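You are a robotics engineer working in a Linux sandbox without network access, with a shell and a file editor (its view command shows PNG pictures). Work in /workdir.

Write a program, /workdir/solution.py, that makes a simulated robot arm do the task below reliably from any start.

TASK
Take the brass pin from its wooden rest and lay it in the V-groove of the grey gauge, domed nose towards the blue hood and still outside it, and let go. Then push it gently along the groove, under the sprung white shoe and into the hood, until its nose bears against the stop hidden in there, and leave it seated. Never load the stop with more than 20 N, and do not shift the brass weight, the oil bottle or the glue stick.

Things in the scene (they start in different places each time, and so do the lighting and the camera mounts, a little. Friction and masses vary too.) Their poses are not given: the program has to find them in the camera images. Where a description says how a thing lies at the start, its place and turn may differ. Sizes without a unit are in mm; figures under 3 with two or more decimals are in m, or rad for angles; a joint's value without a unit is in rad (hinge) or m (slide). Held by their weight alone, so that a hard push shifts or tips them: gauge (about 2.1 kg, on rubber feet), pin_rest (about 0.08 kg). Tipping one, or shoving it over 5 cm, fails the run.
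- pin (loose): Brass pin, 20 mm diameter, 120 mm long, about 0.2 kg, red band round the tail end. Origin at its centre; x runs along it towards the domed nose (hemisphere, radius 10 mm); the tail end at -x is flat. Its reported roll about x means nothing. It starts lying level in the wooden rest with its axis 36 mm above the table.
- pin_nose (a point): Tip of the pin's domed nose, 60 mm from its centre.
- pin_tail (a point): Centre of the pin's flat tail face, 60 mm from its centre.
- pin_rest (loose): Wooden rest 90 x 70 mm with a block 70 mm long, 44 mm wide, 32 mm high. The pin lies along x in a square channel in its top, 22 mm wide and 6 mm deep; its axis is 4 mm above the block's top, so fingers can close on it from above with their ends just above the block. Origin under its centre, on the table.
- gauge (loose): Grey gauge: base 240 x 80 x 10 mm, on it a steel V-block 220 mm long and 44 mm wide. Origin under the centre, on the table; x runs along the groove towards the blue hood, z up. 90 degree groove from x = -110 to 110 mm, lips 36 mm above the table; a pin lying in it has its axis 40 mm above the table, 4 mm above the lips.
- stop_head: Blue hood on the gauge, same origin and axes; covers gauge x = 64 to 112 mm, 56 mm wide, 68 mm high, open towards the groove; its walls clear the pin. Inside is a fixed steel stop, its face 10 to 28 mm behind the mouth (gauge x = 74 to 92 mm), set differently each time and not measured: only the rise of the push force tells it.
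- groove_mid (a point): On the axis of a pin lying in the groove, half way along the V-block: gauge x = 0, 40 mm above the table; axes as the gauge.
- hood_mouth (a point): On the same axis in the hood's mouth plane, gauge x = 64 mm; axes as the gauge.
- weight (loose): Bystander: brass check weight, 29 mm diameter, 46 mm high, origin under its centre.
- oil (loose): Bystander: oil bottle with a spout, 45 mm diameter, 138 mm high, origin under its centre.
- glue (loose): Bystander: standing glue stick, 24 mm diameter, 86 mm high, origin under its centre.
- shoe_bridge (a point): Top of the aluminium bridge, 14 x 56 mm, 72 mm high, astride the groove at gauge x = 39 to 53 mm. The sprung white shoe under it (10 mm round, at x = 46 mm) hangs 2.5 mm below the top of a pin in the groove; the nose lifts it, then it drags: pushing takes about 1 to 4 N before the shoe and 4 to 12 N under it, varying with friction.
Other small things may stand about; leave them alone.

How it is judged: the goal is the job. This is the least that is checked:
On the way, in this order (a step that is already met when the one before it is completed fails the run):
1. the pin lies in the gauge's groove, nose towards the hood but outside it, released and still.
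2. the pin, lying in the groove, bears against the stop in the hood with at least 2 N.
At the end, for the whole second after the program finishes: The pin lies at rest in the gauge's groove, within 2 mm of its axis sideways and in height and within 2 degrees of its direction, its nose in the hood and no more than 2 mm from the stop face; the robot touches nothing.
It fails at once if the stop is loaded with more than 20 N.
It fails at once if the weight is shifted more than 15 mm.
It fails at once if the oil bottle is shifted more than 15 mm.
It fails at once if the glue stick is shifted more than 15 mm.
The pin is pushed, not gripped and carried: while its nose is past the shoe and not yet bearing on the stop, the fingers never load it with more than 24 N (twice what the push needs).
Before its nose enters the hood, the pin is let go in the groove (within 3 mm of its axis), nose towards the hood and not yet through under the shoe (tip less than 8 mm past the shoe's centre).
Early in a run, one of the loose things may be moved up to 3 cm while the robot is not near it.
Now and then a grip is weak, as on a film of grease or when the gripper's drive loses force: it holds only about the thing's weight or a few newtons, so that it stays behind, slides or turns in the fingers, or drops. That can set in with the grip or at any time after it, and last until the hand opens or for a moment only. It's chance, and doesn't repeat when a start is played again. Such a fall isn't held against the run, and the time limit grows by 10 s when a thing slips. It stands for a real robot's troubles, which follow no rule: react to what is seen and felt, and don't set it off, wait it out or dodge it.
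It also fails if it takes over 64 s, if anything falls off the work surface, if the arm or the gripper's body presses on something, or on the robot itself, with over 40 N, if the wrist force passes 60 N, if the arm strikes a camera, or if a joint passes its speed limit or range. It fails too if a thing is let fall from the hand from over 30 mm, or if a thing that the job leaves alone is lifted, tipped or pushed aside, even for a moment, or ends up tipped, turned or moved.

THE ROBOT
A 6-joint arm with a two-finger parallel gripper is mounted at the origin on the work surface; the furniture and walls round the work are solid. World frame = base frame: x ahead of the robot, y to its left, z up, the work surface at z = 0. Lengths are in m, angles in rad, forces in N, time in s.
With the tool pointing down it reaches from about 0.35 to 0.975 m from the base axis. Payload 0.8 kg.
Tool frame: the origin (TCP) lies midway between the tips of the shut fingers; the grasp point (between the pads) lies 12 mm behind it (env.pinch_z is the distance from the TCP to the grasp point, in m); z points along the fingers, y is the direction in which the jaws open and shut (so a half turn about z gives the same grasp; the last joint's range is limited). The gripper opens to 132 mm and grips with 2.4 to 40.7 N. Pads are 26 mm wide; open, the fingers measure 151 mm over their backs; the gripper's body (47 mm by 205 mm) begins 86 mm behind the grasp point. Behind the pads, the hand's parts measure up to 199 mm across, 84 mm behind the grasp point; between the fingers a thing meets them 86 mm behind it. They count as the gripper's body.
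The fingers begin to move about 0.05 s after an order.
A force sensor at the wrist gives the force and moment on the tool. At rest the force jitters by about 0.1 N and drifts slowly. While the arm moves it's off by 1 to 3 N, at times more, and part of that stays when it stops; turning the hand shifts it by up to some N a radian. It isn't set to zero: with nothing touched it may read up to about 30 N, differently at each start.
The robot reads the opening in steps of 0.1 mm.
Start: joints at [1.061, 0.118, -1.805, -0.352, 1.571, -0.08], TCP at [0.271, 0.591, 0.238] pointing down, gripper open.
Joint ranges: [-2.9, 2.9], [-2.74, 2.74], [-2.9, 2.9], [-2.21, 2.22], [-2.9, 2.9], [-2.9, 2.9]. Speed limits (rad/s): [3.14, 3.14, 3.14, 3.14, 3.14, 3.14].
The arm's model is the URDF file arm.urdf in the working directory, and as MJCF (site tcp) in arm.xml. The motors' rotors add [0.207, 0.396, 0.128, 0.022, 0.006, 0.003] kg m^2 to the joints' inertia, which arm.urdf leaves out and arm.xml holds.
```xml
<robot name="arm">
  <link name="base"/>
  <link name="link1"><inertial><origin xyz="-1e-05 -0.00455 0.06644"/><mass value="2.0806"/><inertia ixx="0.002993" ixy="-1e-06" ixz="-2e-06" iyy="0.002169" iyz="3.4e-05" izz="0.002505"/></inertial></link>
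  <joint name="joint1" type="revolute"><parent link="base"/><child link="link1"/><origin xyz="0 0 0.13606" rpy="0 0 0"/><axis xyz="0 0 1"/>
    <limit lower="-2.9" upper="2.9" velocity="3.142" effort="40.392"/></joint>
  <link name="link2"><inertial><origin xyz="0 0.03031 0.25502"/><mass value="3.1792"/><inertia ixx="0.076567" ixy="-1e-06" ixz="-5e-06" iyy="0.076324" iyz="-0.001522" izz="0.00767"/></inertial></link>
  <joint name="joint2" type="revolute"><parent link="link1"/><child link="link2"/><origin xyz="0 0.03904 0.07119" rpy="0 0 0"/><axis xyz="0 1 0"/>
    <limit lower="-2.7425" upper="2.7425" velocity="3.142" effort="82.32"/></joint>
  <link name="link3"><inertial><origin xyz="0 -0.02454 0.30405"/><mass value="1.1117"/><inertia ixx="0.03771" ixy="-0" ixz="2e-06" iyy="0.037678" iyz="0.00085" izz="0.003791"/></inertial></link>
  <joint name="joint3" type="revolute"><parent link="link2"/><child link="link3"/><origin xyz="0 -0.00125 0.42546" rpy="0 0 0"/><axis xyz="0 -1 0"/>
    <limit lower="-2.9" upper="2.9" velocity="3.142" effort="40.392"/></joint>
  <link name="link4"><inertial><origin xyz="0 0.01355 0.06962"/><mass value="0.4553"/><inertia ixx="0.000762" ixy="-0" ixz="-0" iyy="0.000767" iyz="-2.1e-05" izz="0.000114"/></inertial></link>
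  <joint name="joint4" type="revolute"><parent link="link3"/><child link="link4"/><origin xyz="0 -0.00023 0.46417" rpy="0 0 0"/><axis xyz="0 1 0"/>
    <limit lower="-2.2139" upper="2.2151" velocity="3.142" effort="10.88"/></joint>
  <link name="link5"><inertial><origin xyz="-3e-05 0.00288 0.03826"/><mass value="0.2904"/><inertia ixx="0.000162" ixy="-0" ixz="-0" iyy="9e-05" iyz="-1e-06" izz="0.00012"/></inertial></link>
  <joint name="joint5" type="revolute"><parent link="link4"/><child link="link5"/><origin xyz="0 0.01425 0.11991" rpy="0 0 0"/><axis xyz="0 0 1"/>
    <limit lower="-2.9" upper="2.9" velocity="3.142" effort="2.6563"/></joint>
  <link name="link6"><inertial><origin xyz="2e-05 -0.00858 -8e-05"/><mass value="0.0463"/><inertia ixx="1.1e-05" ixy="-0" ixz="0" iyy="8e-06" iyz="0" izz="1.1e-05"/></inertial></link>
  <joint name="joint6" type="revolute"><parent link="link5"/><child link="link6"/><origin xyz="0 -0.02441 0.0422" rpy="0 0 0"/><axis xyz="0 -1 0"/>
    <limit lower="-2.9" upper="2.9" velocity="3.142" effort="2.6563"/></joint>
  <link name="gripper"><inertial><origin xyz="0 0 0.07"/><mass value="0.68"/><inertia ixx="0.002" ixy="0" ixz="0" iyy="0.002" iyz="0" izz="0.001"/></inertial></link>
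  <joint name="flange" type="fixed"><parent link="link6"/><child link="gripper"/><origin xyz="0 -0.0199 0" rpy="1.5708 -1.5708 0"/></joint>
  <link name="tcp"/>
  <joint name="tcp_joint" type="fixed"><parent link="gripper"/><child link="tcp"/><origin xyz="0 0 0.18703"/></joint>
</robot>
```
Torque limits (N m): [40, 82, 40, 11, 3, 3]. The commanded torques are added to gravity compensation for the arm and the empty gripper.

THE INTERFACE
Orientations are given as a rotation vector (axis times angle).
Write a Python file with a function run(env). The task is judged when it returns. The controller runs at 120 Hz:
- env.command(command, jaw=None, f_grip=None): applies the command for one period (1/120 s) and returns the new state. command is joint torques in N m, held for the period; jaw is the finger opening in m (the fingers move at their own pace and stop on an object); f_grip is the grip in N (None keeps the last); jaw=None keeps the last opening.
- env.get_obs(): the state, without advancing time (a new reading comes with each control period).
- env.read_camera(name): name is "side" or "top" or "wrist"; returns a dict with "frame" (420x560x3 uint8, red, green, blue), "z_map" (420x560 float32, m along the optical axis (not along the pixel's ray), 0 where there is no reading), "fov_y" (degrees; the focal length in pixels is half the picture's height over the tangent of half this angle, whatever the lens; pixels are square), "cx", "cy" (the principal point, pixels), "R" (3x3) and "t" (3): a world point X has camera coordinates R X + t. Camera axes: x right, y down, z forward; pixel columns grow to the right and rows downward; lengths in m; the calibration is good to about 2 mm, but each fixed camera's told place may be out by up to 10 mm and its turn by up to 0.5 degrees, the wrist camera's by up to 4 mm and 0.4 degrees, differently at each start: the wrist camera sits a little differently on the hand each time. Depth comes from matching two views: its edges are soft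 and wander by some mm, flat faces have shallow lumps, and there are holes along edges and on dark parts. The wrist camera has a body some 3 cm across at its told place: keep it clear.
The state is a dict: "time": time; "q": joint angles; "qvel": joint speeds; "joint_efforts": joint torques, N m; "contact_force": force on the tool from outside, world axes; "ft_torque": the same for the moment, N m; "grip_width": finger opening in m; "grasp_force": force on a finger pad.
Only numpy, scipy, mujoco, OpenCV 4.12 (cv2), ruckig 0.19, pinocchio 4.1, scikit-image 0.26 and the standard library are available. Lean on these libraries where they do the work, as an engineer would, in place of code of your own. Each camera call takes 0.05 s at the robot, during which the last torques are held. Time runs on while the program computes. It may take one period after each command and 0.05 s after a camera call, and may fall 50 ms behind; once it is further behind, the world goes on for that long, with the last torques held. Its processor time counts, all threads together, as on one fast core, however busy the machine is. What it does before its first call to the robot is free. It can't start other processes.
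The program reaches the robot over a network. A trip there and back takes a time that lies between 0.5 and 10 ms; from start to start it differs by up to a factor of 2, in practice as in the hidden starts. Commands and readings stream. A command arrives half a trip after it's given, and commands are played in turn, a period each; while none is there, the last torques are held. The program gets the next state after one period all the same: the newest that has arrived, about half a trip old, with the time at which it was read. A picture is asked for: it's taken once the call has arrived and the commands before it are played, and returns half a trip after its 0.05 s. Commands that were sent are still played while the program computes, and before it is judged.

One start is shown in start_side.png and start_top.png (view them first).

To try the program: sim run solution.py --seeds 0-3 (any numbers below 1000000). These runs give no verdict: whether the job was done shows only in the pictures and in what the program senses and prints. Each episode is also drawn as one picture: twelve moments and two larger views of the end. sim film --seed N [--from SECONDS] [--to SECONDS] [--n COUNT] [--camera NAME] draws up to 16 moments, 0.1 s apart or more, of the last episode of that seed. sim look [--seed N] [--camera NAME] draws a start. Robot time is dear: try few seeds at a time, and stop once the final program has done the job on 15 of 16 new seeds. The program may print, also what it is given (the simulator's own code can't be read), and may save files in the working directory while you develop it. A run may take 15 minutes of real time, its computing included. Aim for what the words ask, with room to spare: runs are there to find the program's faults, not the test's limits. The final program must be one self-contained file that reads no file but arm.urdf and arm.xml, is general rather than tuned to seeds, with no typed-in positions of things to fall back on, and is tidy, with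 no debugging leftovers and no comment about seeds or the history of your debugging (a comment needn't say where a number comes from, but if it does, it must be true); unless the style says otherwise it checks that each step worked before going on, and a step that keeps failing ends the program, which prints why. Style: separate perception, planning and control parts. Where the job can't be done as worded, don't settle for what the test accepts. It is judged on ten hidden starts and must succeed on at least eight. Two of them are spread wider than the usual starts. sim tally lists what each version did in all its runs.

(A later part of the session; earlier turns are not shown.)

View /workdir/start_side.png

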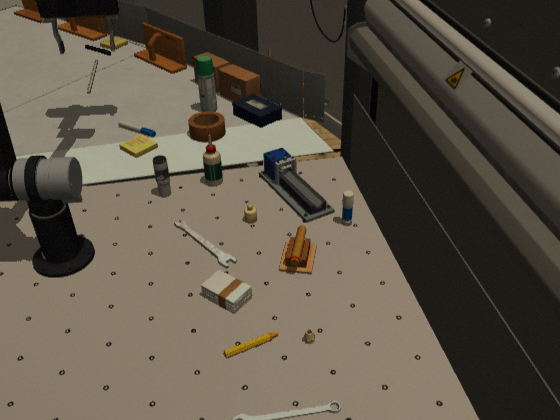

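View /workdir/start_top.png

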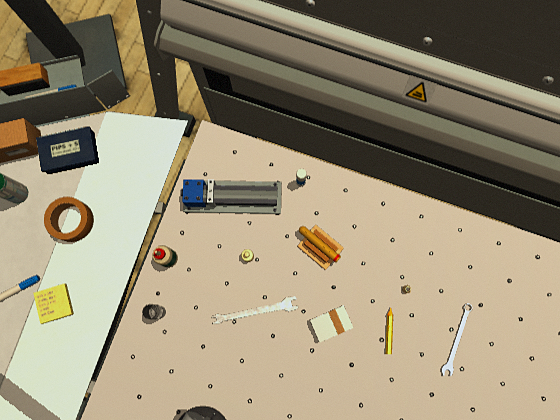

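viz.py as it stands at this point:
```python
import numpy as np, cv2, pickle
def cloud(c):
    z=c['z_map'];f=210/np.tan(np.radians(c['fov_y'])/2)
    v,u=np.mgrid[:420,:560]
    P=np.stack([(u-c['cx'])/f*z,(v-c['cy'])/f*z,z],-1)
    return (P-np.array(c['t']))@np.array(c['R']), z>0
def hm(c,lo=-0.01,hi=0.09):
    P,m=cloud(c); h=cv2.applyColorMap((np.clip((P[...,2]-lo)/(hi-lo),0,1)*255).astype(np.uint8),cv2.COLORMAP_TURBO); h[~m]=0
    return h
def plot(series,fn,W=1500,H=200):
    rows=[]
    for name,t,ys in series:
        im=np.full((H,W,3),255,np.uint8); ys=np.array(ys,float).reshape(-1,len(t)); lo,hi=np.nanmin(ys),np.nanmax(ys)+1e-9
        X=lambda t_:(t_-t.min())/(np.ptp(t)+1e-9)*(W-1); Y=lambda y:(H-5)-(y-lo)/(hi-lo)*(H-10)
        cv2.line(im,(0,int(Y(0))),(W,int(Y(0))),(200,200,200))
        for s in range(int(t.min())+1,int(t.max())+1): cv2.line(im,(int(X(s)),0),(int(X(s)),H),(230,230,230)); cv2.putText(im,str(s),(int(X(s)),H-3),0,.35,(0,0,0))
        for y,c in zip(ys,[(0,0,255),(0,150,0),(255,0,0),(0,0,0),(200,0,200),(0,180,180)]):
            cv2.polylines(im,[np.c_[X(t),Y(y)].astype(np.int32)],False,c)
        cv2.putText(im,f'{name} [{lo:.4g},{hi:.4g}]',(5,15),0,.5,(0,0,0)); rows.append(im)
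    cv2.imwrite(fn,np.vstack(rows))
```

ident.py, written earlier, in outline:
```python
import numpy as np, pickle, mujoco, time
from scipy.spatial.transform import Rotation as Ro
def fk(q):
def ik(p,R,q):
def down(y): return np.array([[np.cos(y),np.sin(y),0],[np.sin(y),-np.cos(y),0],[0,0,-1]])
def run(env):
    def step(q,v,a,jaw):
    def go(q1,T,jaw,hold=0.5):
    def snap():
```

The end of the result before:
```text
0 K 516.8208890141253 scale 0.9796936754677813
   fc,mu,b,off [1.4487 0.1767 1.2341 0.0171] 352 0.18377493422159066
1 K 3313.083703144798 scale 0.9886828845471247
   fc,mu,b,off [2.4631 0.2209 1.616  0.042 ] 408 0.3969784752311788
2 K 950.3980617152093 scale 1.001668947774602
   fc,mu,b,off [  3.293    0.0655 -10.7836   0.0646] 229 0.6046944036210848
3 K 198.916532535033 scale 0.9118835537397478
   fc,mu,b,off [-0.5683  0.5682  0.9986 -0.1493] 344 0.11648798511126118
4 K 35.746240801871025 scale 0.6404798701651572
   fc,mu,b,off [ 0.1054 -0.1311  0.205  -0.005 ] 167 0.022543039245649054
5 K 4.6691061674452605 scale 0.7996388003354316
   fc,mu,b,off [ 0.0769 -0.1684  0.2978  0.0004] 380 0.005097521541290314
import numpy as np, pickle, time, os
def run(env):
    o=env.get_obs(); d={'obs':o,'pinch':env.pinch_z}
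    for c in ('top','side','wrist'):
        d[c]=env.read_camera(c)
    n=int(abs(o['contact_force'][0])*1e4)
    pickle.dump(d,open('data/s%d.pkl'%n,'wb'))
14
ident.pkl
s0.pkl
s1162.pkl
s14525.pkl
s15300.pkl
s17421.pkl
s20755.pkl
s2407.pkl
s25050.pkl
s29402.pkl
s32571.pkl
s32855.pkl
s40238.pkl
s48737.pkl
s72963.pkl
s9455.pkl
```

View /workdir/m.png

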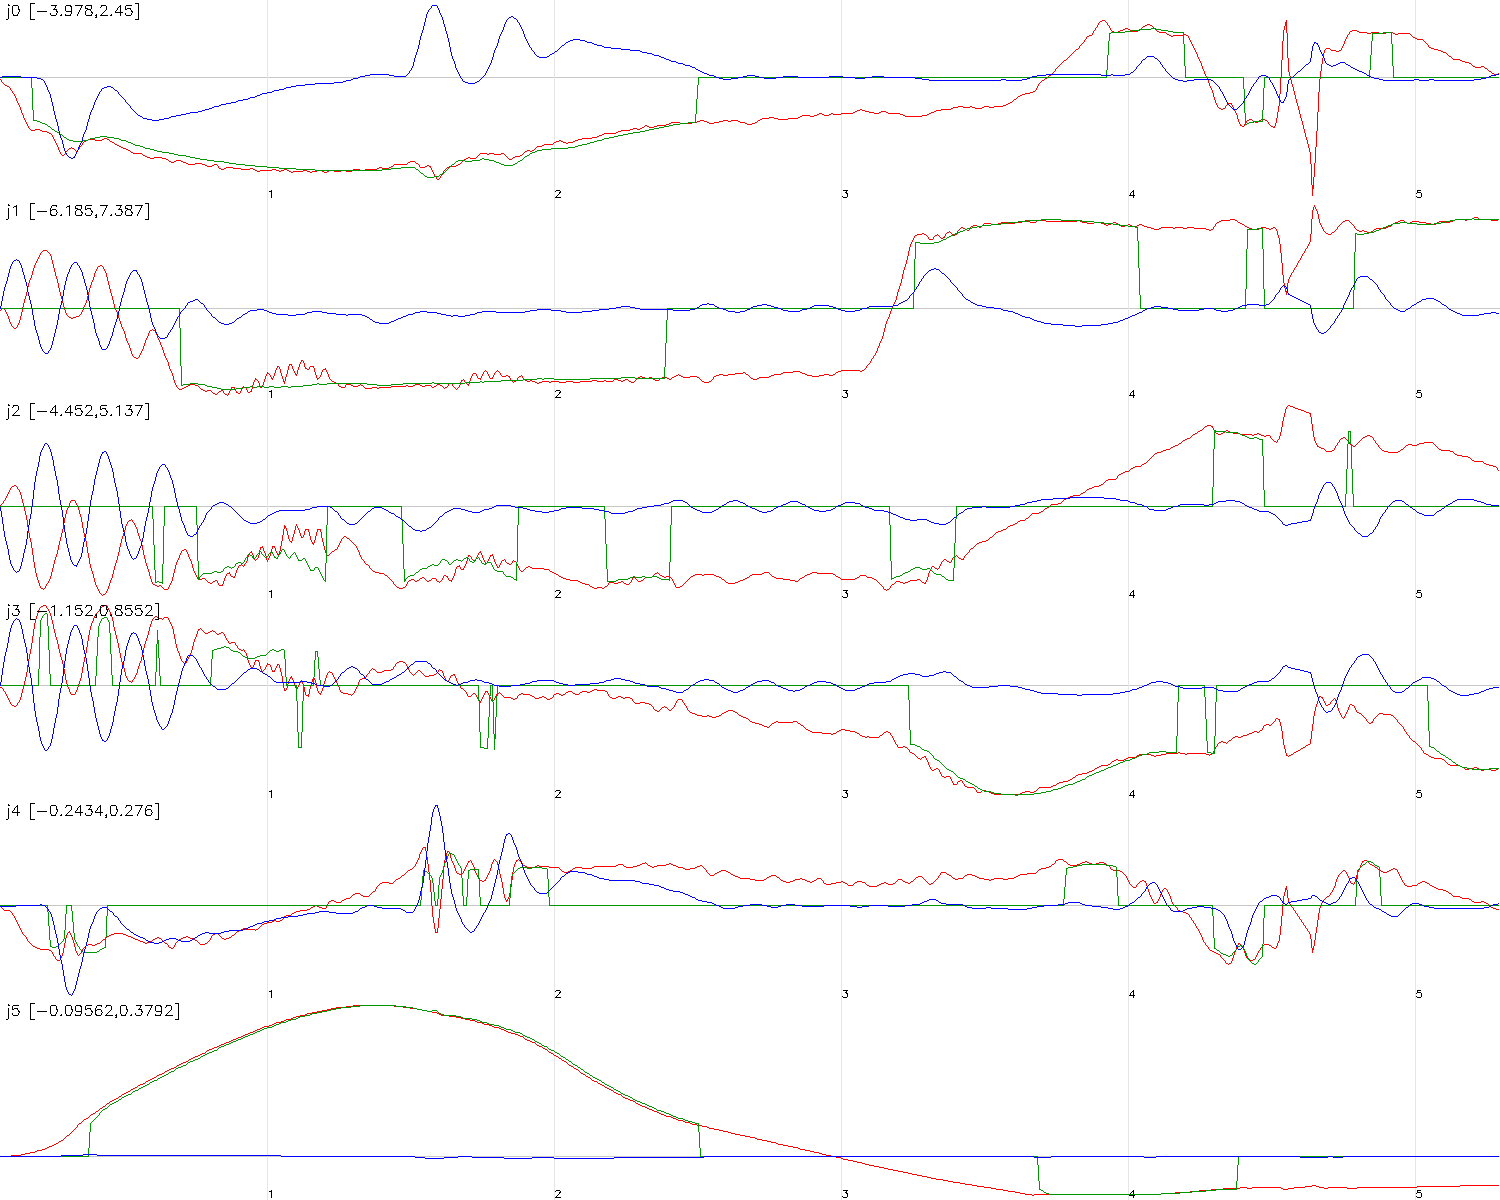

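```bash
cd /workdir; cat > an3.py <<'E'
from viz import *
import glob
T=[];H=[]
for f in sorted(glob.glob('data/s*.pkl')):
    d=pickle.load(open(f,'rb'));c=d['top']
    T.append(cv2.resize(c['frame'][110:290,150:450,::-1],None,fx=2,fy=2,interpolation=cv2.INTER_CUBIC))
    H.append(cv2.resize(hm(c)[110:290,150:450],None,fx=2,fy=2,interpolation=cv2.INTER_NEAREST))
    P,m=cloud(c);hsv=cv2.cvtColor(c['frame'],cv2.COLOR_RGB2HSV)
    n=np.array([.94,-.3413]);N=P[...,:2]@n
    w=np.median(N[m&(P[...,2]>.03)&(P[...,2]<.1)&(N>.69)&(P[...,1]<-.1)])
    k=m&(hsv[...,0]>15)&(hsv[...,0]<30)&(hsv[...,1]>130)&(P[...,2]>.02)&(P[...,2]<.07)&(P[...,1]<-.2)&(N>.44)&(N<.7)
    W=P[k][:,:2];a=np.linalg.svd(W-W.mean(0),full_matrices=False)[2][0];a*=np.sign(a@[.5,1])
    b=m&(hsv[...,0]>100)&(hsv[...,0]<125)&(hsv[...,1]>130)&(P[...,2]>.05)&(P[...,2]<.09)&(P[...,1]<.15)&(P[...,1]>-.12)&(N<.7)
    print(f,W.mean(0).round(3),round(np.degrees(np.arctan2(a[1],a[0]))),'gap',round(w-W.mean(0)@n,3),'clear',round(w-W.mean(0)@n-abs(a@n)*.0235-abs(a[0]*n[1]-a[1]*n[0])*.1025,3),'hood',round(w-np.median(N[b]),3))
cv2.imwrite('m.png',np.vstack([np.hstack(T[i:i+3]) for i in range(0,15,3)]))
cv2.imwrite('m2.png',np.vstack([np.hstack(H[i:i+3]) for i in range(0,6,3)]))
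E
python an3.py
```

View /workdir/m.png

View /workdir/m2.png

```text
data/s0.pkl [ 0.5   -0.443] 43 gap 0.104 clear 0.002 hood 0.144
data/s1162.pkl [ 0.535 -0.293] 14 gap 0.121 clear 0.044 hood 0.315
data/s14525.pkl [ 0.477 -0.445] 6 gap 0.122 clear 0.056 hood 0.136
data/s15300.pkl [ 0.543 -0.298] 68 gap 0.117 clear 0.014 hood 0.143
data/s17421.pkl [ 0.519 -0.399] 42 gap 0.101 clear -0.0 hood 0.28
data/s20755.pkl [ 0.416 -0.259] 47 gap 0.241 clear 0.137 hood 0.13
data/s2407.pkl [ 0.438 -0.292] 47 gap 0.215 clear 0.112 hood 0.125
data/s25050.pkl [ 0.409 -0.279] 66 gap 0.243 clear 0.139 hood 0.122
data/s29402.pkl [ 0.51  -0.284] 48 gap 0.147 clear 0.043 hood 0.258
data/s32571.pkl [ 0.427 -0.374] 20 gap 0.197 clear 0.113 hood 0.251
data/s32855.pkl [ 0.452 -0.388] 60 gap 0.168 clear 0.063 hood 0.207
data/s40238.pkl [ 0.558 -0.24 ] 44 gap 0.116 clear 0.014 hood 0.306
data/s48737.pkl [ 0.499 -0.446] 39 gap 0.092 clear -0.008 hood 0.103
data/s72963.pkl [ 0.408 -0.34 ] 59 gap 0.216 clear 0.111 hood 0.143
data/s9455.pkl [ 0.505 -0.278] 56 gap 0.145 clear 0.04 hood 0.254
```

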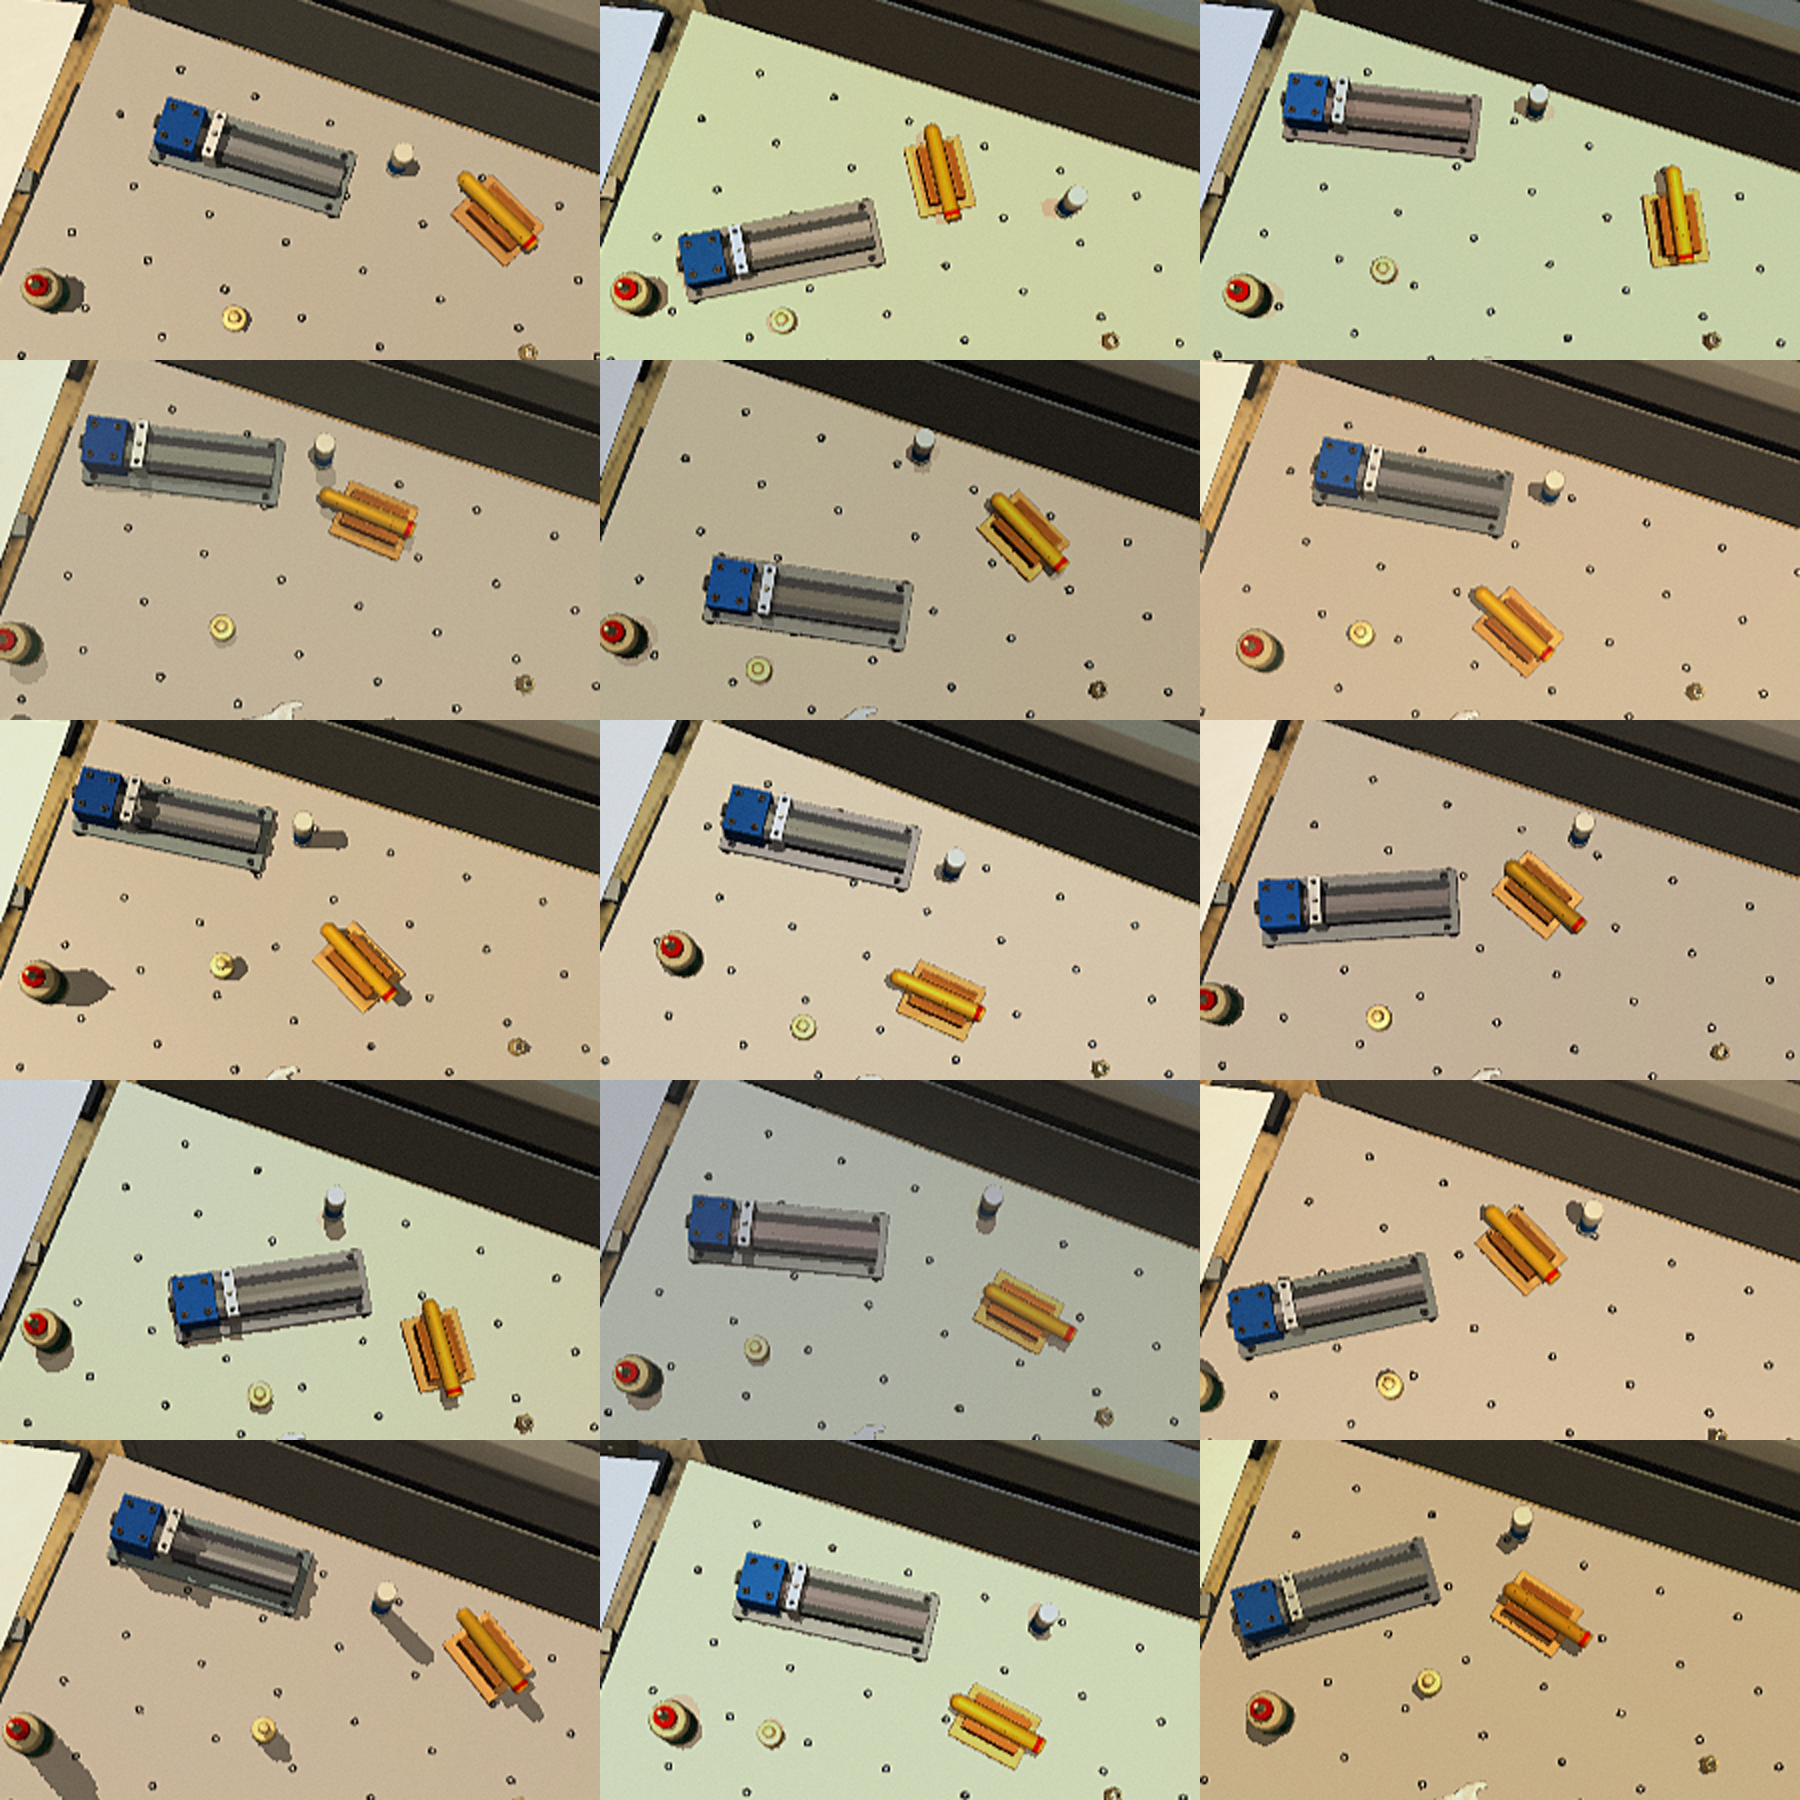

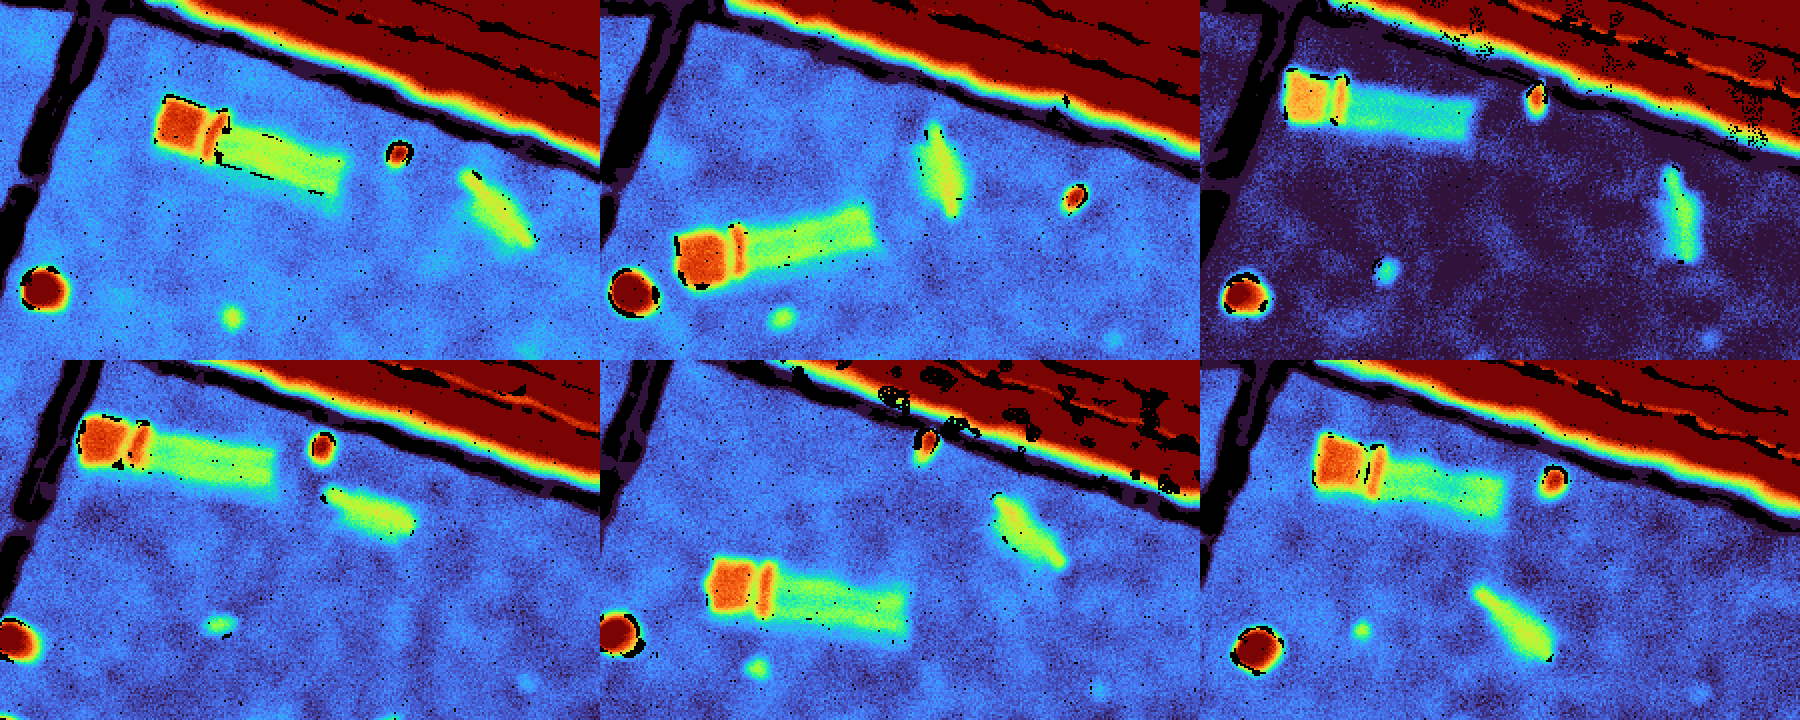

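```bash
cd /workdir; cat > an4.py <<'E'
from viz import *
import glob
from ident import fk
np.set_printoptions(precision=2,suppress=True,linewidth=160)
L,p=pickle.load(open('data/ident.pkl','rb'))
ims=[]
for o,c in (p[0],p[1],p[3]):
    P,m=cloud(c);a,R,_=fk(o['q']);T=(P[m]-a)@R*1000;T=T[(T[:,2]<10)&(abs(T[:,1])<110)&(abs(T[:,0])<50)]
    print('cam',R.T@(-c['R'].T@c['t']-a)*1000,o['grip_width'])
    tb=P[m&(abs(P[...,2])<.005)];print(np.linalg.lstsq(np.c_[tb[:,:2]-a[:2],np.ones(len(tb))],tb[:,2],rcond=None)[0]*1000)
    im=np.full((500,1400,3),255,np.uint8)
    for g in range(0,1400,40): im[:,g]=210
    for g in range(0,500,40): im[g]=210
    im[np.clip((T[:,2]*4+440).astype(int),0,499),np.clip((T[:,1]*4+480).astype(int),0,1399)]=0
    im[np.clip((T[:,2]*4+440).astype(int),0,499),np.clip((T[:,0]*4+1200).astype(int),0,1399)]=0
    im[440]=(0,0,255);im[:,480]=im[:,1200]=(0,0,255);ims.append(im)
cv2.imwrite('m.png',np.vstack(ims))
cv2.imwrite('m2.png',np.hstack([cv2.resize(np.clip(p[i][1]['frame'][230:,a:a+220,::-1]*2.,0,255).astype(np.uint8),None,fx=3,fy=3) for i,a in ((3,210),(1,200),(0,340))]))
for f in sorted(glob.glob('data/s*.pkl')):
    d=pickle.load(open(f,'rb'));c=d['wrist'];P,m=cloud(c);a,R,_=fk(d['obs']['q'])
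    T=(P[m]-a)@R*1000;T=T[(T[:,2]<10)&(abs(T[:,1])<110)&(abs(T[:,0])<50)]
    tb=P[m&(abs(P[...,2])<.008)]
    pl=np.linalg.lstsq(np.c_[tb[:,:2]-a[:2],np.ones(len(tb))],tb[:,2],rcond=None)[0]*1000
    k=(T[:,2]>-22)&(T[:,2]<-6)
    print(R.T@(-c['R'].T@c['t']-a)*1000,pl,[np.array([np.median(abs(T[k&(T[:,1]*s>0)&(abs(T[:,0])<7),1])),np.percentile(T[k&(T[:,1]*s>0),0],75)]) for s in (-1,1)])
E
python an4.py
```

View /workdir/m.png

View /workdir/m2.png

```text
cam [  80.1   -13.29 -167.24] 0.13197599999999998
[ 5.15 -3.03  1.44]
cam [  79.84  -13.23 -167.4 ] 0.039959999999999996
[ 5.05 -2.87  1.48]
cam [  79.69  -13.29 -167.47] 0.000432
[ 5.94 -0.56  1.53]
[  81.2  -13.1 -175.3] [-7.43 -1.67  1.41] [array([65.39, 13.75]), array([67.66, 13.07])]
[  81.26  -13.09 -175.6 ] [ 0.98 -5.25  2.18] [array([67.48, 15.47]), array([64.82, 13.74])]
[  81.21  -13.08 -175.31] [-1.33 -3.56 -0.6 ] [array([65.29, 19.01]), array([67.43, 17.3 ])]
[  81.25  -13.08 -175.56] [ 2.78 -1.09 -0.4 ] [array([64.31, 15.99]), array([69.06, 14.16])]
[  81.2   -13.1  -175.33] [-2.33 -7.01  1.26] [array([67.33, 15.29]), array([65.41, 14.53])]
[  81.2   -13.09 -175.36] [-4.94 -1.85 -1.7 ] [array([68.56, 13.86]), array([63.97, 13.  ])]
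[  81.2   -13.07 -175.33] [ 1.25 -4.02  1.08] [array([65.51, 12.95]), array([66.86, 12.19])]
[  81.2   -13.07 -175.34] [-4.96 -2.51  2.78] [array([66.69, 17.36]), array([66.1 , 15.41])]
[  81.21  -13.08 -175.34] [-5.31 -3.25  2.71] [array([66.16, 15.72]), array([66.72, 14.38])]
[  81.21  -13.07 -175.3 ] [1.02 0.31 0.82] [array([64.68, 15.76]), array([67.78, 14.42])]
[  81.21  -13.11 -175.32] [-4.67 -3.75  3.49] [array([65.25, 14.56]), array([67.51, 14.59])]
[  81.26  -13.1  -175.62] [-3.83 -0.56 -0.01] [array([65.66, 14.14]), array([67.79, 13.23])]
[  81.21  -13.07 -175.34] [ 2.83 -6.5  -2.88] [array([64.96, 12.77]), array([68.18, 11.65])]
[  81.25  -13.08 -175.57] [-4.19 -4.76 -2.93] [array([65.88, 16.84]), array([67.07, 16.09])]
[  81.2   -13.09 -175.33] [-3.92 -3.79  1.07] [array([68.96, 13.83]), array([63.76, 13.73])]
```

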